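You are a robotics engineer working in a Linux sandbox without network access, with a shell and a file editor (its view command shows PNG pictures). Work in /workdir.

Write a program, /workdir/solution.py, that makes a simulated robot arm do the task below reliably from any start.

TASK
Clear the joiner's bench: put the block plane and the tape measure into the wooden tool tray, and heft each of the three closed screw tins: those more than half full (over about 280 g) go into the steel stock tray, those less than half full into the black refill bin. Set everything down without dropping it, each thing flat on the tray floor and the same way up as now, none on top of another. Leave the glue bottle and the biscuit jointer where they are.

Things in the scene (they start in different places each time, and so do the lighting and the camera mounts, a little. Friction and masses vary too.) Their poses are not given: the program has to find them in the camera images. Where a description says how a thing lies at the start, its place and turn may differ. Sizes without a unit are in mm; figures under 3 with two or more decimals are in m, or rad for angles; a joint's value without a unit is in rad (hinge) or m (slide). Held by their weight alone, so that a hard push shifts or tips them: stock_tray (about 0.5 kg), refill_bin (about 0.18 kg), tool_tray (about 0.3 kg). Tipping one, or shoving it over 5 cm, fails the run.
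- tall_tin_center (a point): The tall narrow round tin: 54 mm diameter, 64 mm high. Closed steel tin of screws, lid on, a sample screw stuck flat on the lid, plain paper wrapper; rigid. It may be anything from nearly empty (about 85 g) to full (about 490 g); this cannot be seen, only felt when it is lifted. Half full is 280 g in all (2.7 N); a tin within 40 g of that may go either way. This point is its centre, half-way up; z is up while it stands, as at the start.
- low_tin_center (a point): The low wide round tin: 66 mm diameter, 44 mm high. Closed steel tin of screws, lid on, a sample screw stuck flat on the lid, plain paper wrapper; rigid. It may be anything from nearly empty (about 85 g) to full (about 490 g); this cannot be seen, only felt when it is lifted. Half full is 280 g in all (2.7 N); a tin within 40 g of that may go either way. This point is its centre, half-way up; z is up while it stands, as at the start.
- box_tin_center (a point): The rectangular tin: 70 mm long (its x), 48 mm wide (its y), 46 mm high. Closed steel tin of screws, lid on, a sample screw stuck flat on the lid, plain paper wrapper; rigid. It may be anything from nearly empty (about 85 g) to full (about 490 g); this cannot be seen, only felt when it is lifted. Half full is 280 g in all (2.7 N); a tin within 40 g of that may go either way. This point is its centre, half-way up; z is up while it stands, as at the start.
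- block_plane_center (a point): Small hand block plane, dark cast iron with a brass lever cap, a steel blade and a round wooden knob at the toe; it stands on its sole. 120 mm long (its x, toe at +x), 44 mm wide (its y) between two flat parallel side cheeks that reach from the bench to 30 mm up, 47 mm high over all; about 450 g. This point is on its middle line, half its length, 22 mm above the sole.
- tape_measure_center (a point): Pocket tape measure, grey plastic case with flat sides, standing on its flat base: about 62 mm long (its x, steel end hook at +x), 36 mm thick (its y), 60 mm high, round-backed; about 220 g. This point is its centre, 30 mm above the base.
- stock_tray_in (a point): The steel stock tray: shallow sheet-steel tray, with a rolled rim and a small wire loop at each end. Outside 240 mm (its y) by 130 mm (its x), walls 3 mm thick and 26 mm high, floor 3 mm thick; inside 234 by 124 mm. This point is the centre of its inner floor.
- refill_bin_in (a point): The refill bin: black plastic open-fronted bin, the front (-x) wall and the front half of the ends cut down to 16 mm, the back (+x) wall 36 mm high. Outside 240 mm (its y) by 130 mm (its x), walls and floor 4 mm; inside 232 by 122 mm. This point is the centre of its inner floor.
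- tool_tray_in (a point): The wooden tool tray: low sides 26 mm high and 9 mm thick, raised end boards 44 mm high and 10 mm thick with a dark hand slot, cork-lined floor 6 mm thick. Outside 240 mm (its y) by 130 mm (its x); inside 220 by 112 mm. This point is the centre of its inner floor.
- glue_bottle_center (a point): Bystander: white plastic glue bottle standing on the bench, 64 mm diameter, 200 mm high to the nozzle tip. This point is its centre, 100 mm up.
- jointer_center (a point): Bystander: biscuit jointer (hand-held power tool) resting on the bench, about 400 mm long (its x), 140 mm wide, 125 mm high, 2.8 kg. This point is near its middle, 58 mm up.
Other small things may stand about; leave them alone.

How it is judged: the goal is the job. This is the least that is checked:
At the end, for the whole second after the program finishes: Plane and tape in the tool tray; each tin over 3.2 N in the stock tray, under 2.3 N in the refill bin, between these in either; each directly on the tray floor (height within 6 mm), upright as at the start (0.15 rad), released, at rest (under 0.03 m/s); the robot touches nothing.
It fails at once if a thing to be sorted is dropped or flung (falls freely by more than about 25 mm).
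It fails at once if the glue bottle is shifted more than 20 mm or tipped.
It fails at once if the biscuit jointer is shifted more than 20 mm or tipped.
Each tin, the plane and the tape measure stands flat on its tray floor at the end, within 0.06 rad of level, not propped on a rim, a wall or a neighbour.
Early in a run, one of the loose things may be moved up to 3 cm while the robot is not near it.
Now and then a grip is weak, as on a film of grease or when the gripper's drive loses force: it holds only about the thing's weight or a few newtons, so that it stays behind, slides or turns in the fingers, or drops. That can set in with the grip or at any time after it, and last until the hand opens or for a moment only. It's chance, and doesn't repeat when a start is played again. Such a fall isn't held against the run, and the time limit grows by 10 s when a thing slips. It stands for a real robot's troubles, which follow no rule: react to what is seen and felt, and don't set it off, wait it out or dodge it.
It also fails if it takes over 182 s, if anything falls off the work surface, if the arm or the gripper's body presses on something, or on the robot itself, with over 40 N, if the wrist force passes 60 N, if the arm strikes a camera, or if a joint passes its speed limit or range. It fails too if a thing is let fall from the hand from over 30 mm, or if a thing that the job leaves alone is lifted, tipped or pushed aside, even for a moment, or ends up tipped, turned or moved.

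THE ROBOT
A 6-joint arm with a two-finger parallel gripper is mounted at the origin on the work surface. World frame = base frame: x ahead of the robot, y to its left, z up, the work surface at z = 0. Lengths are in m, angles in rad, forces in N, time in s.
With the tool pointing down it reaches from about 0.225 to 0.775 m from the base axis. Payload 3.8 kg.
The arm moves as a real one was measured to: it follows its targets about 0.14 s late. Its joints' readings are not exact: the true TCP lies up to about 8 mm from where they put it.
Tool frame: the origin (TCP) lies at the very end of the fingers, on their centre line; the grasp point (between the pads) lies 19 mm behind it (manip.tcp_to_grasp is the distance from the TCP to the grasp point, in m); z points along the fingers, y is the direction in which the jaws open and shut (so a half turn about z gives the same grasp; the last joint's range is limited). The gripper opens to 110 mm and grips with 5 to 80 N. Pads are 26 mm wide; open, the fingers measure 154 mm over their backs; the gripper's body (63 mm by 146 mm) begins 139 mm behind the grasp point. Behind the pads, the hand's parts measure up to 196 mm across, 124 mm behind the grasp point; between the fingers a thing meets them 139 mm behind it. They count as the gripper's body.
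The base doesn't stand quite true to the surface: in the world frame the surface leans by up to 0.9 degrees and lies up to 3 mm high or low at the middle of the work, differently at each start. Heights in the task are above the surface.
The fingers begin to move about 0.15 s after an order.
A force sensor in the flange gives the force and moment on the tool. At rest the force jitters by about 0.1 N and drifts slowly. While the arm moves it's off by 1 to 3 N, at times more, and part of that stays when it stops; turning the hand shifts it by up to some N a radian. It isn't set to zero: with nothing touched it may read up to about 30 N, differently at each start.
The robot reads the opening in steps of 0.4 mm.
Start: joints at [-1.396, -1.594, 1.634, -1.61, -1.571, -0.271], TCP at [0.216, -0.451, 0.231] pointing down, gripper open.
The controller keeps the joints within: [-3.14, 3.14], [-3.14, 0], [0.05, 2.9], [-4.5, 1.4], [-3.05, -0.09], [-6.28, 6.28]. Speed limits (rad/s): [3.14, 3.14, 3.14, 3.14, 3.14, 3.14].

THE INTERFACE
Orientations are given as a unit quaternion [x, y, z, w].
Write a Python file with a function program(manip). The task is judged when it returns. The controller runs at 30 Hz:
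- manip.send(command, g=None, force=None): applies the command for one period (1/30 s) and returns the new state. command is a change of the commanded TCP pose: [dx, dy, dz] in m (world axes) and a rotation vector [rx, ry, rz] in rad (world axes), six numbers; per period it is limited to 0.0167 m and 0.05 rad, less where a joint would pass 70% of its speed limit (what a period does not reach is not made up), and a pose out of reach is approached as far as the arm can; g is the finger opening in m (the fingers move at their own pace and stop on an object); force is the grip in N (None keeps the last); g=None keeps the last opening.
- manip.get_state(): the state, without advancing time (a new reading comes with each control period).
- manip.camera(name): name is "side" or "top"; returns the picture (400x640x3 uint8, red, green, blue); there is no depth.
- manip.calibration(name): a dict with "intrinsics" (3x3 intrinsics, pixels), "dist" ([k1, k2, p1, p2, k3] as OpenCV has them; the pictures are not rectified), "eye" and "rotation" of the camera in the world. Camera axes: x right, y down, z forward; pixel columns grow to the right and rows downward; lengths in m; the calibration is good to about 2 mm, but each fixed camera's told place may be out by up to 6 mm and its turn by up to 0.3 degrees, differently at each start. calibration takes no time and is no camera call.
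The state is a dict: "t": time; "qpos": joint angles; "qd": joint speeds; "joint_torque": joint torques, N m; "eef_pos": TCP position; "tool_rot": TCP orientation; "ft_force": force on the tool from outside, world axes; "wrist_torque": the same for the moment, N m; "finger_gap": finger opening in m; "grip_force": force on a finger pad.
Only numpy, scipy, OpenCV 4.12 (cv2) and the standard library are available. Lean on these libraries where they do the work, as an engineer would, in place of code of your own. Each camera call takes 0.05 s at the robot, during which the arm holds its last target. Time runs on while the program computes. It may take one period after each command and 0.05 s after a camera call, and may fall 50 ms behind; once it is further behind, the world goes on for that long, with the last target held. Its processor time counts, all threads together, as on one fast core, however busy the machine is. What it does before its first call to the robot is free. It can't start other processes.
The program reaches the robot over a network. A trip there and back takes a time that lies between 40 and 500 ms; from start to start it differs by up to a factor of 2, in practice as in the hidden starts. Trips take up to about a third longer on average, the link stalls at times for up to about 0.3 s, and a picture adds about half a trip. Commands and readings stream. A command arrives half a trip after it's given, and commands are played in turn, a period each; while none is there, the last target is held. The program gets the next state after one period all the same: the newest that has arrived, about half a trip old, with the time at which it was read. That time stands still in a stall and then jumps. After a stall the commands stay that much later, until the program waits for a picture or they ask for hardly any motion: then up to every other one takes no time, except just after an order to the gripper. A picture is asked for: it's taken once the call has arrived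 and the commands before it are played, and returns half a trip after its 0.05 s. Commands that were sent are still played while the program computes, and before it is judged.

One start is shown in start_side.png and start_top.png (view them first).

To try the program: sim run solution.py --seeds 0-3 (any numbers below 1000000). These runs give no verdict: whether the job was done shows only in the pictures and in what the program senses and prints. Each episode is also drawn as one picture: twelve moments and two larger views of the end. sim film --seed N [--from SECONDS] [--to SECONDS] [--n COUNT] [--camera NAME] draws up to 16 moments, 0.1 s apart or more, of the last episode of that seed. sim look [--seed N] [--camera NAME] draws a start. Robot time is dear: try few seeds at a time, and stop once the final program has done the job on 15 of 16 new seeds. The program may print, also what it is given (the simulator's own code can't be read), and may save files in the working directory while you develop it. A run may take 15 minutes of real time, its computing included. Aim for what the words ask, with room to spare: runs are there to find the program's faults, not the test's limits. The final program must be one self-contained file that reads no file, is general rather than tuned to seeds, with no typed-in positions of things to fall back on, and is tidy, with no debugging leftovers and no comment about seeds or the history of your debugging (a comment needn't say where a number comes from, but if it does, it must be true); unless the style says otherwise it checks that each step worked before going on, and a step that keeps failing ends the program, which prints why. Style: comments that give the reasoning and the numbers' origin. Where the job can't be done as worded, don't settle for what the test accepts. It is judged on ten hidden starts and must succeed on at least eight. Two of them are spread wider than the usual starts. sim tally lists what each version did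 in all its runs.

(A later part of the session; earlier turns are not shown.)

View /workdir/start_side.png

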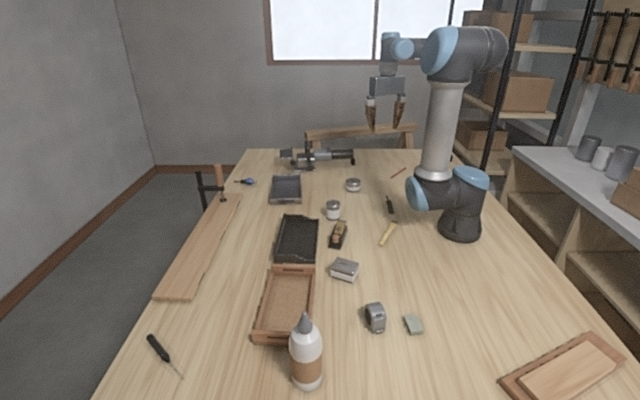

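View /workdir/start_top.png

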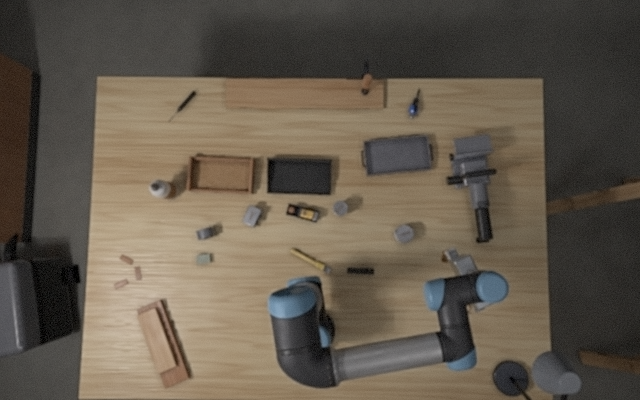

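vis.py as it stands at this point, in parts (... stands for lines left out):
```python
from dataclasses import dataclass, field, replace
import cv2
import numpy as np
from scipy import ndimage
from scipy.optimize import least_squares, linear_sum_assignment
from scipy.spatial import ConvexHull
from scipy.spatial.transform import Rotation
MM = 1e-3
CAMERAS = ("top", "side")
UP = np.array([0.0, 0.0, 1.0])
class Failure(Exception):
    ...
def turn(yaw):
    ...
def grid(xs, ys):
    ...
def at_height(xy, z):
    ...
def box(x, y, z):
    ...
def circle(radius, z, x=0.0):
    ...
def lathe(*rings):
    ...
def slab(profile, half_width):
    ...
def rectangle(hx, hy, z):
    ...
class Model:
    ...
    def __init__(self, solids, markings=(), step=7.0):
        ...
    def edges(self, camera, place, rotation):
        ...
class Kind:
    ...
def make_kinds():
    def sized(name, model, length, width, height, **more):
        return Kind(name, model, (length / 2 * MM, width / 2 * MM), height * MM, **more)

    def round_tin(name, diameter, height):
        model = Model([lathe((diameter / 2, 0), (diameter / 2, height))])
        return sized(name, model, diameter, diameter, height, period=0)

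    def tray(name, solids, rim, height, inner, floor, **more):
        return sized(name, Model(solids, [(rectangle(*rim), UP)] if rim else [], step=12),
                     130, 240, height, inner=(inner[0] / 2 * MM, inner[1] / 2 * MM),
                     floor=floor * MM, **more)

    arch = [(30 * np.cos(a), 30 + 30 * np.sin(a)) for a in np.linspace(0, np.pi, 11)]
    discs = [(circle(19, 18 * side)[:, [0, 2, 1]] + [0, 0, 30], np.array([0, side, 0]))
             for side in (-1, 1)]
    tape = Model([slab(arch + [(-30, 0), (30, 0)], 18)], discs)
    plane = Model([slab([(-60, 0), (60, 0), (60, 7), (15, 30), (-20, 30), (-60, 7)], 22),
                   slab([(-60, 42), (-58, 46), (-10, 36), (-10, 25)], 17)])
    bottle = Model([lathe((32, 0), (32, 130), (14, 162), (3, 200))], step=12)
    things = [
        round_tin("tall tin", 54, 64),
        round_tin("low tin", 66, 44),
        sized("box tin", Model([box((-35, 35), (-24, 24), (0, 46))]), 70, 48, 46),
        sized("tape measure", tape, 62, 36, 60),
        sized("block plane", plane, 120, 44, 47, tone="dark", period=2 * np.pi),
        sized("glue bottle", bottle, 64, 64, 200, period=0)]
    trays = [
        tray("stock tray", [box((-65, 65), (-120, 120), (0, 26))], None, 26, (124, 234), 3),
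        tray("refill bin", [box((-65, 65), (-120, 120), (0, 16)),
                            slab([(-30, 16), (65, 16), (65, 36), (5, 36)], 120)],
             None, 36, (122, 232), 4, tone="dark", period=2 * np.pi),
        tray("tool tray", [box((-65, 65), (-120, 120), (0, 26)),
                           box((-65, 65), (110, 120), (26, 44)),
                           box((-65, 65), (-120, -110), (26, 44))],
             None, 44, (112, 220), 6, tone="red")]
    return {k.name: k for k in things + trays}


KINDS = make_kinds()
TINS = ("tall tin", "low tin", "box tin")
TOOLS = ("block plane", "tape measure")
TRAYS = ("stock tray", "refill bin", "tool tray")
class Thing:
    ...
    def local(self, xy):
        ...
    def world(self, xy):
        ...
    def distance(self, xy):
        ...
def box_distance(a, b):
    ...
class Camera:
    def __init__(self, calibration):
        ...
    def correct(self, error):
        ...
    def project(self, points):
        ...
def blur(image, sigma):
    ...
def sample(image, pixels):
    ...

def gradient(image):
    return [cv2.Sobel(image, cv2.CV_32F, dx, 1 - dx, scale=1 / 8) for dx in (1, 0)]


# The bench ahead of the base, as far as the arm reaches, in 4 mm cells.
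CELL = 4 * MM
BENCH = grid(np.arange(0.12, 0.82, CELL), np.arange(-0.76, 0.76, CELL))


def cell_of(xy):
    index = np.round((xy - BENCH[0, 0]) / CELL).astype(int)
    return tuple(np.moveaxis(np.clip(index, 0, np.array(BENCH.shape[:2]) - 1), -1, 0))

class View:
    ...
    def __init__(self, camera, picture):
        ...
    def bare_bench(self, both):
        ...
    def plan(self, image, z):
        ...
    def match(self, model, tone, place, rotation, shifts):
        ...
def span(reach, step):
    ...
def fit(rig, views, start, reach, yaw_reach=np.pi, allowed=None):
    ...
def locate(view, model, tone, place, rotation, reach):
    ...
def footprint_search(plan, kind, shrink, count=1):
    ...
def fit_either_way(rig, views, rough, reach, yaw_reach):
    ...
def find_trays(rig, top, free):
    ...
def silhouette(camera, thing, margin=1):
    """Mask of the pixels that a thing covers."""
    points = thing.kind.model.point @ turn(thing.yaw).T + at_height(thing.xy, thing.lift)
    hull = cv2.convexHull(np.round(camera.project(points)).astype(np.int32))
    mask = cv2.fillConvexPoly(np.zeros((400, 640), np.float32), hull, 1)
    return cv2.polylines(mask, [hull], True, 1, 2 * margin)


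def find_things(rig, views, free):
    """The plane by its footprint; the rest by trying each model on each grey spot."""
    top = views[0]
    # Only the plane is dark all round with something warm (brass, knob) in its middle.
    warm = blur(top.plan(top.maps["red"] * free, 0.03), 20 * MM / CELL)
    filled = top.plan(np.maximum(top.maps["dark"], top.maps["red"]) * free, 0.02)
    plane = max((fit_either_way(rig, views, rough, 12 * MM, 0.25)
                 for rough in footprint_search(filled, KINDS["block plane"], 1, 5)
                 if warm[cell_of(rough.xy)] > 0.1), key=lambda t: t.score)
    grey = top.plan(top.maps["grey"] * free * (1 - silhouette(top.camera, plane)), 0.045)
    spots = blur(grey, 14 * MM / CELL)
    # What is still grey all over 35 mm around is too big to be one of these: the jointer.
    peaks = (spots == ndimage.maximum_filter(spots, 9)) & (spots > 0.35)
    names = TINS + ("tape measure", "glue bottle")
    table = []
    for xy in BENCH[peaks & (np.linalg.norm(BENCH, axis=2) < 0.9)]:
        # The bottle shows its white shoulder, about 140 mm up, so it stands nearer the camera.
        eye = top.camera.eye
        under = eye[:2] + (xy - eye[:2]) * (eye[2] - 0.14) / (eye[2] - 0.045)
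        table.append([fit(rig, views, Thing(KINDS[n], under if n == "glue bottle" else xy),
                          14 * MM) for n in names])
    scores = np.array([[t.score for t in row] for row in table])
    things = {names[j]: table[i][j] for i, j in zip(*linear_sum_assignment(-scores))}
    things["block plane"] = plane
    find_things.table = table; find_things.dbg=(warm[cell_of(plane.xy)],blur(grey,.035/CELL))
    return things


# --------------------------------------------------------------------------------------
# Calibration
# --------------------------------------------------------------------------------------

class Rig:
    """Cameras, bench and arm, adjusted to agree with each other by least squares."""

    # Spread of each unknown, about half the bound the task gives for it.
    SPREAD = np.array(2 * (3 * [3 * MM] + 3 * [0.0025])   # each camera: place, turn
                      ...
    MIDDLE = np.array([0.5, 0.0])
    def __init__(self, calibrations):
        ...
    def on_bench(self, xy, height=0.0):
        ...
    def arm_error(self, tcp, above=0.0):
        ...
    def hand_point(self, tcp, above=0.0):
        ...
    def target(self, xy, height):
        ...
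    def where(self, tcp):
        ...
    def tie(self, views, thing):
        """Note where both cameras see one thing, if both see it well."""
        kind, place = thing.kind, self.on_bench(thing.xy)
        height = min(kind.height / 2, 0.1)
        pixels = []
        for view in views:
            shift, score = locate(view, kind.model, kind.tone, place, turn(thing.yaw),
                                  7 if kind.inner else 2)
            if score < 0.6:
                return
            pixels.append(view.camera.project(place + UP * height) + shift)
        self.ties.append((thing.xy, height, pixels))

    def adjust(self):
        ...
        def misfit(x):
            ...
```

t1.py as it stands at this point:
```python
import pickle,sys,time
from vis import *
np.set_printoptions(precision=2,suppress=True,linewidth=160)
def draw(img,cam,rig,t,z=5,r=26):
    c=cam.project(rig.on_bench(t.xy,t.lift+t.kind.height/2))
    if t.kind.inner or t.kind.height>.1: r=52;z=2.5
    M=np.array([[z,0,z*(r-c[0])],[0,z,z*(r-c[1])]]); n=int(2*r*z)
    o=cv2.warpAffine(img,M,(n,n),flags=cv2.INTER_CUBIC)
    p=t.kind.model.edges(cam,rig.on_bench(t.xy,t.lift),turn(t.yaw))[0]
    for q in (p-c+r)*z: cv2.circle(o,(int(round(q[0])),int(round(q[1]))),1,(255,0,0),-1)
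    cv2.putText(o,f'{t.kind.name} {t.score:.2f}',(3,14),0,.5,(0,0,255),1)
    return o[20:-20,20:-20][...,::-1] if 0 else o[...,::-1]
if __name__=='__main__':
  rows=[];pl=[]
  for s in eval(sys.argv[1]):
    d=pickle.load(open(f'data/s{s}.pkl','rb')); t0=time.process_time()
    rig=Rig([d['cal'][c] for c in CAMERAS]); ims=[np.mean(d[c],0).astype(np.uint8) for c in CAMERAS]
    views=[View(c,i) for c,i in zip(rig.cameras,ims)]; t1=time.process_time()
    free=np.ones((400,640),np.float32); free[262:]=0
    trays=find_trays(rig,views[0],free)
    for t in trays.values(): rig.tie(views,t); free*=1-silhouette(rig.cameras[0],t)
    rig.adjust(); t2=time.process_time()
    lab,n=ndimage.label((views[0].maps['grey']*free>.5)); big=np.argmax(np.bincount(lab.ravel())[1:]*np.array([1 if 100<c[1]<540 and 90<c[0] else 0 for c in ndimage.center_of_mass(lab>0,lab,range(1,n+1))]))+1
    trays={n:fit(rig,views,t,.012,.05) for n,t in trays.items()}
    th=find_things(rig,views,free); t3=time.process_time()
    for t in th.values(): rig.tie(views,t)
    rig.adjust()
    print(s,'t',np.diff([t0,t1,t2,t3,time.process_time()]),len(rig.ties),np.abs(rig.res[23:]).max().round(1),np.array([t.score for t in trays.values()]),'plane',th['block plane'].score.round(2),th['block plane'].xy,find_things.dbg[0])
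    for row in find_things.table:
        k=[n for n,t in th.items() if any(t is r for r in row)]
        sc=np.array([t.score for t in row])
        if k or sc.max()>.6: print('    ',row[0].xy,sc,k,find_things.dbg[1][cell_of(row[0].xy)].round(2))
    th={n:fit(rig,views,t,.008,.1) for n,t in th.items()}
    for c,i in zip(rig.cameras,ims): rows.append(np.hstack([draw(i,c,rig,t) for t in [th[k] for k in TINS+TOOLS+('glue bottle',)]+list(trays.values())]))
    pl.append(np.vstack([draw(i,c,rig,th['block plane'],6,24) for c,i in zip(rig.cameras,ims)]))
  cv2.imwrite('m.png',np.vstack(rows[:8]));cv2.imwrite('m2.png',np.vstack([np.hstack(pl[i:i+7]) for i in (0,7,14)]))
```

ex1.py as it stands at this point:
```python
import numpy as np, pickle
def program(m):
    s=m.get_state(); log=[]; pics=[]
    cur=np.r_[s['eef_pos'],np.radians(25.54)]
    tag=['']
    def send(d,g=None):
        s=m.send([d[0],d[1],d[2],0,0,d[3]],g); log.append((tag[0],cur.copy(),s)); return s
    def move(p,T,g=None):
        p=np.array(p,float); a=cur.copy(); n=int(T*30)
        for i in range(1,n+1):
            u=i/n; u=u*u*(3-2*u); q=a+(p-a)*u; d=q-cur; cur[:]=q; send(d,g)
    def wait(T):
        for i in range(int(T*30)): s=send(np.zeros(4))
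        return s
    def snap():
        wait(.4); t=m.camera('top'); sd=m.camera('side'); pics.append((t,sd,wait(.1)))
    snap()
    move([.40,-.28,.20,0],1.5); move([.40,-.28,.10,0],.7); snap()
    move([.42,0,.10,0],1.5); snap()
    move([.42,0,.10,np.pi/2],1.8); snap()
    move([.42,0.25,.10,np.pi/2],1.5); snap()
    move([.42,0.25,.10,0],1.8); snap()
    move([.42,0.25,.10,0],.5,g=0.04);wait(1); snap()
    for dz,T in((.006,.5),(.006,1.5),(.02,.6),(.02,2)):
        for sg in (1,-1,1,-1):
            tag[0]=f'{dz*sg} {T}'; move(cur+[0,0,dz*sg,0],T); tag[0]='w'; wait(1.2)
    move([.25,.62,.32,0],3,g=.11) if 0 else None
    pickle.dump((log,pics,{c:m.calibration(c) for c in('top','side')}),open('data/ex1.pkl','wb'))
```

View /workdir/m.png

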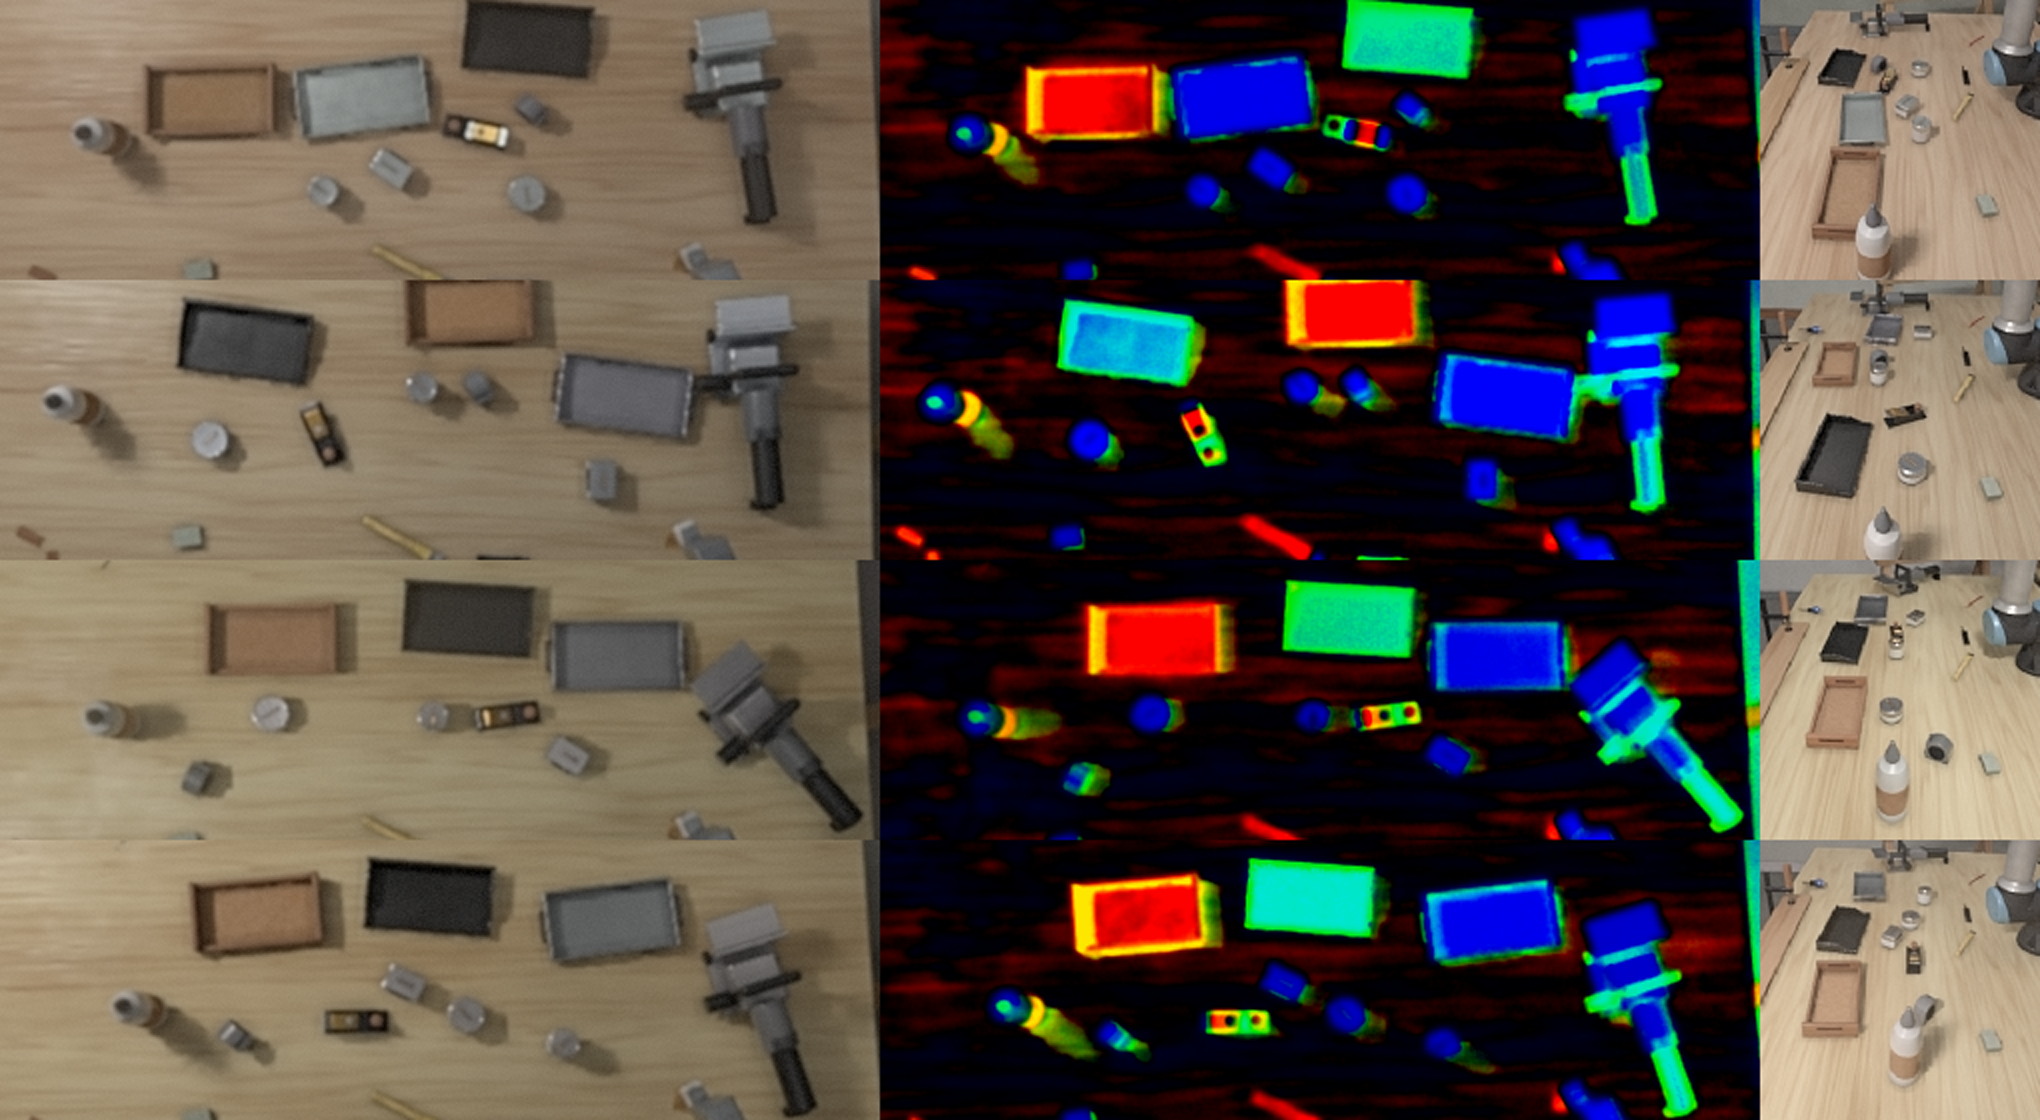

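```bash
cd /workdir; python3 - <<'E'
s=open('vis.py').read()
s=s.replace('''    plane = Model([slab([(-60, 0), (60, 0), (60, 7), (15, 30), (-20, 30), (-60, 7)], 22),
                   slab([(-60, 42), (-58, 46), (-10, 36), (-10, 25)], 17)])
''','''    lever_cap = np.array([(-46, -14, 46), (-46, 14, 46), (2, 14, 29), (2, -14, 29)], float)
    plane = Model([slab([(-60, 0), (60, 0), (60, 7), (20, 30), (-20, 30), (-60, 7)], 22)],
                  [(lever_cap, UP), (circle(10, 27, x=41), UP)])
''')
s=s.replace("np.arange(-0.76, 0.76, CELL)","np.arange(-0.78, 0.86, CELL)")
a=s.index('def find_things'); b=s.index('# ----',a)
s=s[:a]+'''def find_things(rig, views, free):
    """The plane by its footprint; the rest by trying each model on each grey spot."""
    top = views[0]
    grey, red, dark = (top.plan(top.maps[t] * free, 0.04) for t in ("grey", "red", "dark"))
    # The brass cap tells the plane from other dark bars, such as the jointer's tail.
    filled, red = np.max([grey, red, dark], 0), blur(red, 1)
    planes = [fit_either_way(rig, views, rough, 12 * MM, 0.25)
              for rough in footprint_search(filled, KINDS["block plane"], 1, 12)
              if red[rough.distance(BENCH) < -10 * MM].max() > 0.5]
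    plane = max(planes, key=lambda t: t.score)
    grey *= plane.distance(BENCH) > 8 * MM
    spots = blur(grey, 14 * MM / CELL)
    # What is still mostly grey 35 mm around is too big to be one of these: the jointer.
    small = blur(grey, 35 * MM / CELL) < 0.6
    peaks = (spots == ndimage.maximum_filter(spots, 9)) & (spots > 0.3) & small
    names = TINS + ("tape measure", "glue bottle")
    table, eye = [], top.camera.eye
    for xy in BENCH[peaks]:
        # The bottle shows its white shoulder, about 140 mm up, so it stands nearer the camera.
        under = eye[:2] + (xy - eye[:2]) * (eye[2] - 0.14) / (eye[2] - 0.04)
        in_reach = 0.225 < np.linalg.norm(xy) < 0.775
        table.append([fit(rig, views, Thing(KINDS[n], xy), 14 * MM) if in_reach
                      else Thing(KINDS[n], xy) for n in names[:-1]]
                     + [fit(rig, views, Thing(KINDS[names[-1]], under), 18 * MM)])
    scores = np.array([[t.score for t in row] for row in table])
    things = {names[j]: table[i][j] for i, j in zip(*linear_sum_assignment(-scores))}
    things["block plane"] = plane
    find_things.table = table; find_things.dbg=(np.sort([p.score for p in planes])[::-1][:3],blur(top.plan(top.bright,.05),2))
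    return things


'''+s[b:]
s=s.replace("score < 0.6:","score < 0.5:")
open('vis.py','w').write(s)
s=open('t1.py').read()
s=s.replace("free[262:]=0","free[275:]=0;free[245:,420:]=0").replace("sc.max()>.6","sc.max()>.45")
open('t1.py','w').write(s)
E
OMP_NUM_THREADS=1 python3 t1.py "range(24)" > t1.log; grep -v "'" t1.log; grep tape t1.log
cat > t3.py <<'E'
from t1 import *
log,pics,cal=pickle.load(open('data/ex1.pkl','rb'))
rig=Rig([cal[c] for c in CAMERAS]); views=[View(c,i) for c,i in zip(rig.cameras,pics[0][:2])]
free=np.ones((400,640),np.float32); free[275:]=0;free[245:,420:]=0
trays=find_trays(rig,views[0],free)
for t in trays.values(): rig.tie(views,t); free*=1-silhouette(rig.cameras[0],t)
rig.adjust()
for t in find_things(rig,views,free).values(): rig.tie(views,t)
rig.adjust()
def hand(gap): 
    g=gap*500
    return Model([box((-25,25),(-73,73),(158,231))]+[box((-15,15),(s*(g+13),s*(g+43)),(110,132)) for s in(-1,1)],step=6)
cap=Model([np.vstack([circle(39,0)+[0,0,375]-np.outer(circle(39,0)[:,0],[0,0,.5]),circle(33,400)])])
o=[]
for p in pics[1:]:
    st=p[2]; col=[]
    jaw=Rotation.from_quat(st['tool_rot']).as_matrix()[:,1]; yaw=np.arctan2(jaw[1],jaw[0])-np.pi/2
    for c,im in zip(rig.cameras,p[:2]):
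        v=View(c,im); z=2.6 if c is rig.cameras[1] else 5; r=(32*5/z,np.array([1,2 if z<3 else 1])); 
        ce=c.project(st['eef_pos']+[0,0,.27 if z<3 else .33]); W,H=340,(560 if z<3 else 400)
        M=np.array([[z,0,W/2-z*ce[0]],[0,z,H/2-z*ce[1]]]); ov=cv2.warpAffine(im,M,(W,H),flags=cv2.INTER_CUBIC)
        for m,y,tone in((hand(st['finger_gap']),yaw,'grey'),(cap,st['qpos'][0],'blue')):
            sh,sc=locate(v,m,tone,st['eef_pos'],turn(y),7); print(tone,sh,sc.round(2),end=' | ')
            for q in (m.edges(c,st['eef_pos'],turn(y))[0]+sh)@M[:,:2].T+M[:,2]: cv2.circle(ov,tuple(np.round(q).astype(int).tolist()),1,(255,0,0),-1)
        col.append(ov)
    print(); o.append(np.vstack(col))
cv2.imwrite('m.png',np.hstack(o)[...,::-1])
E
python3 t3.py
```

View /workdir/m.png

View /workdir/m2.png

```text
0 t [0.04 0.18 0.39 0.04] 8 2.9 [1.4  0.96 0.99] plane 1.21 [ 0.45 -0.08] [1.21 0.42 0.37]
1 t [0.04 0.17 0.41 0.03] 9 2.0 [1.34 1.13 0.85] plane 1.26 [ 0.36 -0.24] [1.26 0.65 0.5 ]
     [0.25 0.41] [0.39 0.33 0.29 0.46 0.26] [] 0.85
2 t [0.03 0.17 0.42 0.03] 9 2.0 [1.31 1.02 0.95] plane 1.28 [0.36 0.23] [1.28 0.44 0.44]
     [0.26 0.41] [0.4  0.32 0.31 0.46 0.24] [] 0.86
     [ 0.43 -0.62] [0.45 0.44 0.44 0.43 0.31] [] 0.69
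3 t [0.03 0.17 0.4  0.03] 9 1.7 [1.31 1.04 1.09] plane 1.35 [0.35 0.24] [1.35 0.44 0.28]
     [ 0.21 -0.14] [0.33 0.28 0.4  0.52 0.21] [] 0.87
4 t [0.03 0.17 0.38 0.03] 9 2.7 [1.42 0.97 1.11] plane 1.03 [ 0.49 -0.35] [1.03 0.48 0.45]
5 t [0.03 0.17 0.37 0.02] 8 2.3 [1.15 1.   1.03] plane 1.06 [0.4  0.18] [1.06 0.54 0.28]
     [0.26 0.41] [0.42 0.36 0.37 0.48 0.23] [] 0.9
6 t [0.03 0.17 0.32 0.03] 8 2.5 [0.98 1.07 0.77] plane 1.18 [0.48 0.01] [1.18 0.38 0.25]
7 t [0.03 0.17 0.39 0.03] 9 2.9 [1.48 0.94 1.13] plane 1.54 [0.48 0.35] [1.54 0.46 0.25]
     [0.25 0.4 ] [0.37 0.31 0.33 0.48 0.22] [] 0.9
8 t [0.03 0.17 0.33 0.03] 9 2.5 [1.34 0.98 0.87] plane 1.31 [0.54 0.02] [1.31 0.48 0.37]
9 t [0.03 0.17 0.45 0.04] 8 2.7 [1.37 1.02 0.93] plane 1.53 [0.43 0.13] [1.53 0.45 0.39]
10 t [0.03 0.17 0.41 0.03] 9 2.9 [1.31 0.92 1.01] plane 1.04 [0.33 0.34] [1.04 0.39 0.36]
11 t [0.04 0.19 0.4  0.03] 9 2.0 [1.43 0.94 0.8 ] plane 1.27 [0.35 0.24] [1.27 0.43 0.42]
12 t [0.03 0.17 0.36 0.02] 9 3.1 [1.37 1.01 1.1 ] plane 1.28 [ 0.51 -0.05] [1.28 0.44 0.42]
     [0.25 0.41] [0.44 0.38 0.36 0.54 0.24] [] 0.86
13 t [0.03 0.18 0.37 0.04] 9 2.8 [1.43 1.05 0.81] plane 1.18 [ 0.51 -0.1 ] [1.18 0.35 0.19]
14 t [0.03 0.17 0.41 0.03] 8 2.7 [1.33 1.06 0.97] plane 1.47 [0.45 0.18] [1.47 0.37 0.31]
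     [0.25 0.41] [0.47 0.33 0.34 0.52 0.22] [] 0.97
15 t [0.03 0.17 0.42 0.02] 9 1.0 [1.2  1.08 0.93] plane 1.17 [0.53 0.17] [1.17 0.32 0.31]
     [0.25 0.41] [0.43 0.31 0.34 0.52 0.22] [] 0.97
16 t [0.03 0.17 0.42 0.03] 8 1.9 [1.4  1.09 0.94] plane 1.21 [ 0.47 -0.06] [1.21 0.39 0.36]
     [0.25 0.4 ] [0.44 0.34 0.31 0.5  0.21] [] 0.89
17 t [0.04 0.17 0.39 0.03] 9 2.0 [1.13 1.03 0.96] plane 1.36 [ 0.42 -0.06] [1.36 0.3  0.24]
18 t [0.03 0.16 0.39 0.03] 9 2.2 [1.41 1.24 0.81] plane 1.41 [ 0.44 -0.38] [1.41 0.39 0.22]
     [0.25 0.41] [0.44 0.34 0.36 0.52 0.22] [] 0.85
19 t [0.03 0.17 0.33 0.03] 9 3.2 [1.34 0.95 0.94] plane 1.2 [0.44 0.05] [1.2  0.39]
20 t [0.04 0.17 0.37 0.03] 9 2.1 [1.43 1.13 1.03] plane 1.32 [ 0.48 -0.07] [1.32 0.46 0.39]
     [0.25 0.4 ] [0.4  0.33 0.33 0.46 0.25] [] 0.87
21 t [0.03 0.17 0.41 0.03] 9 2.2 [1.42 1.04 1.01] plane 1.28 [ 0.48 -0.18] [1.28 0.39 0.37]
22 t [0.03 0.16 0.41 0.03] 9 1.5 [1.2  1.1  0.85] plane 1.51 [0.45 0.01] [1.51 0.38 0.35]
     [0.25 0.41] [0.39 0.31 0.31 0.46 0.21] [] 0.86
23 t [0.04 0.16 0.37 0.04] 9 1.5 [1.57 1.12 0.97] plane 1.33 [0.33 0.26] [1.33 0.51 0.46]
     [0.43 0.43] [0.65 0.65 0.57 0.96 0.45] ['tape measure'] 0.74
     [0.49 0.26] [0.72 0.64 0.52 0.91 0.43] ['tape measure'] 0.67
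     [ 0.5  -0.37] [0.72 0.66 0.63 0.81 0.5 ] ['tape measure'] 0.64
     [ 0.49 -0.17] [0.65 0.56 0.66 0.91 0.41] ['tape measure'] 0.78
     [0.4  0.42] [0.65 0.65 0.52 0.86 0.45] ['tape measure'] 0.72
     [ 0.51 -0.02] [0.74 0.61 0.62 0.94 0.39] ['tape measure'] 0.79
     [ 0.43 -0.39] [0.67 0.59 0.57 0.79 0.33] ['tape measure'] 0.8
     [ 0.39 -0.25] [0.75 0.71 0.67 0.87 0.5 ] ['tape measure'] 0.66
     [ 0.46 -0.23] [0.73 0.59 0.62 0.83 0.39] ['tape measure'] 0.77
     [0.41 0.36] [0.53 0.39 0.43 0.68 0.31] ['tape measure'] 0.78
     [ 0.41 -0.08] [0.57 0.44 0.52 0.76 0.35] ['tape measure'] 0.81
     [ 0.32 -0.35] [0.55 0.48 0.53 0.85 0.38] ['tape measure'] 0.73
     [0.5  0.32] [0.64 0.57 0.62 0.92 0.44] ['tape measure'] 0.6
     [ 0.55 -0.2 ] [0.64 0.65 0.58 0.92 0.41] ['tape measure'] 0.8
     [ 0.54 -0.11] [0.68 0.74 0.62 0.88 0.54] ['tape measure'] 0.79
     [ 0.49 -0.05] [0.64 0.57 0.57 0.85 0.35] ['tape measure'] 0.85
     [ 0.52 -0.26] [0.77 0.66 0.66 0.91 0.46] ['tape measure'] 0.75
     [0.5  0.18] [0.74 0.68 0.6  0.94 0.42] ['tape measure'] 0.76
     [0.5  0.11] [0.69 0.63 0.58 0.86 0.41] ['tape measure'] 0.74
     [ 0.44 -0.07] [0.63 0.62 0.54 0.87 0.42] ['tape measure'] 0.65
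     [0.52 0.38] [0.57 0.53 0.56 0.96 0.3 ] ['tape measure'] 0.73
     [0.37 0.39] [0.57 0.61 0.44 0.68 0.45] ['tape measure'] 0.61
     [ 0.42 -0.15] [0.68 0.54 0.56 0.91 0.45] ['tape measure'] 0.67
     [ 0.43 -0.42] [0.6  0.51 0.59 0.87 0.35] ['tape measure'] 0.71
grey [-1.2  -1.35] 0.46 | blue [-2.7  -0.75] 1.35 | grey [-0.45 -1.95] 0.41 | blue [-0.15  2.25] 0.88 | 
grey [-0.9 -2.1] 0.47 | blue [-1.35  0.3 ] 1.2 | grey [ 0.  -2.7] 0.58 | blue [0.6 5.4] 0.84 | 
grey [-2.25 -0.75] 0.67 | blue [-1.05  0.75] 1.37 | grey [ 0.15 -3.15] 0.41 | blue [0.6  5.55] 0.83 | 
grey [-1.35 -1.2 ] 0.58 | blue [0.75 0.75] 1.39 | grey [ 0.6  -3.45] 0.48 | blue [0.75 6.6 ] 0.83 | 
grey [-6.    6.15] 0.46 | blue [0.75 0.6 ] 1.36 | grey [ 0.6  -2.85] 0.54 | blue [0.75 6.6 ] 0.83 | 
grey [-5.55 -3.6 ] 0.47 | blue [0.75 0.6 ] 1.37 | grey [ 0.6 -0.3] 0.49 | blue [0.6 6.6] 0.83 |
```

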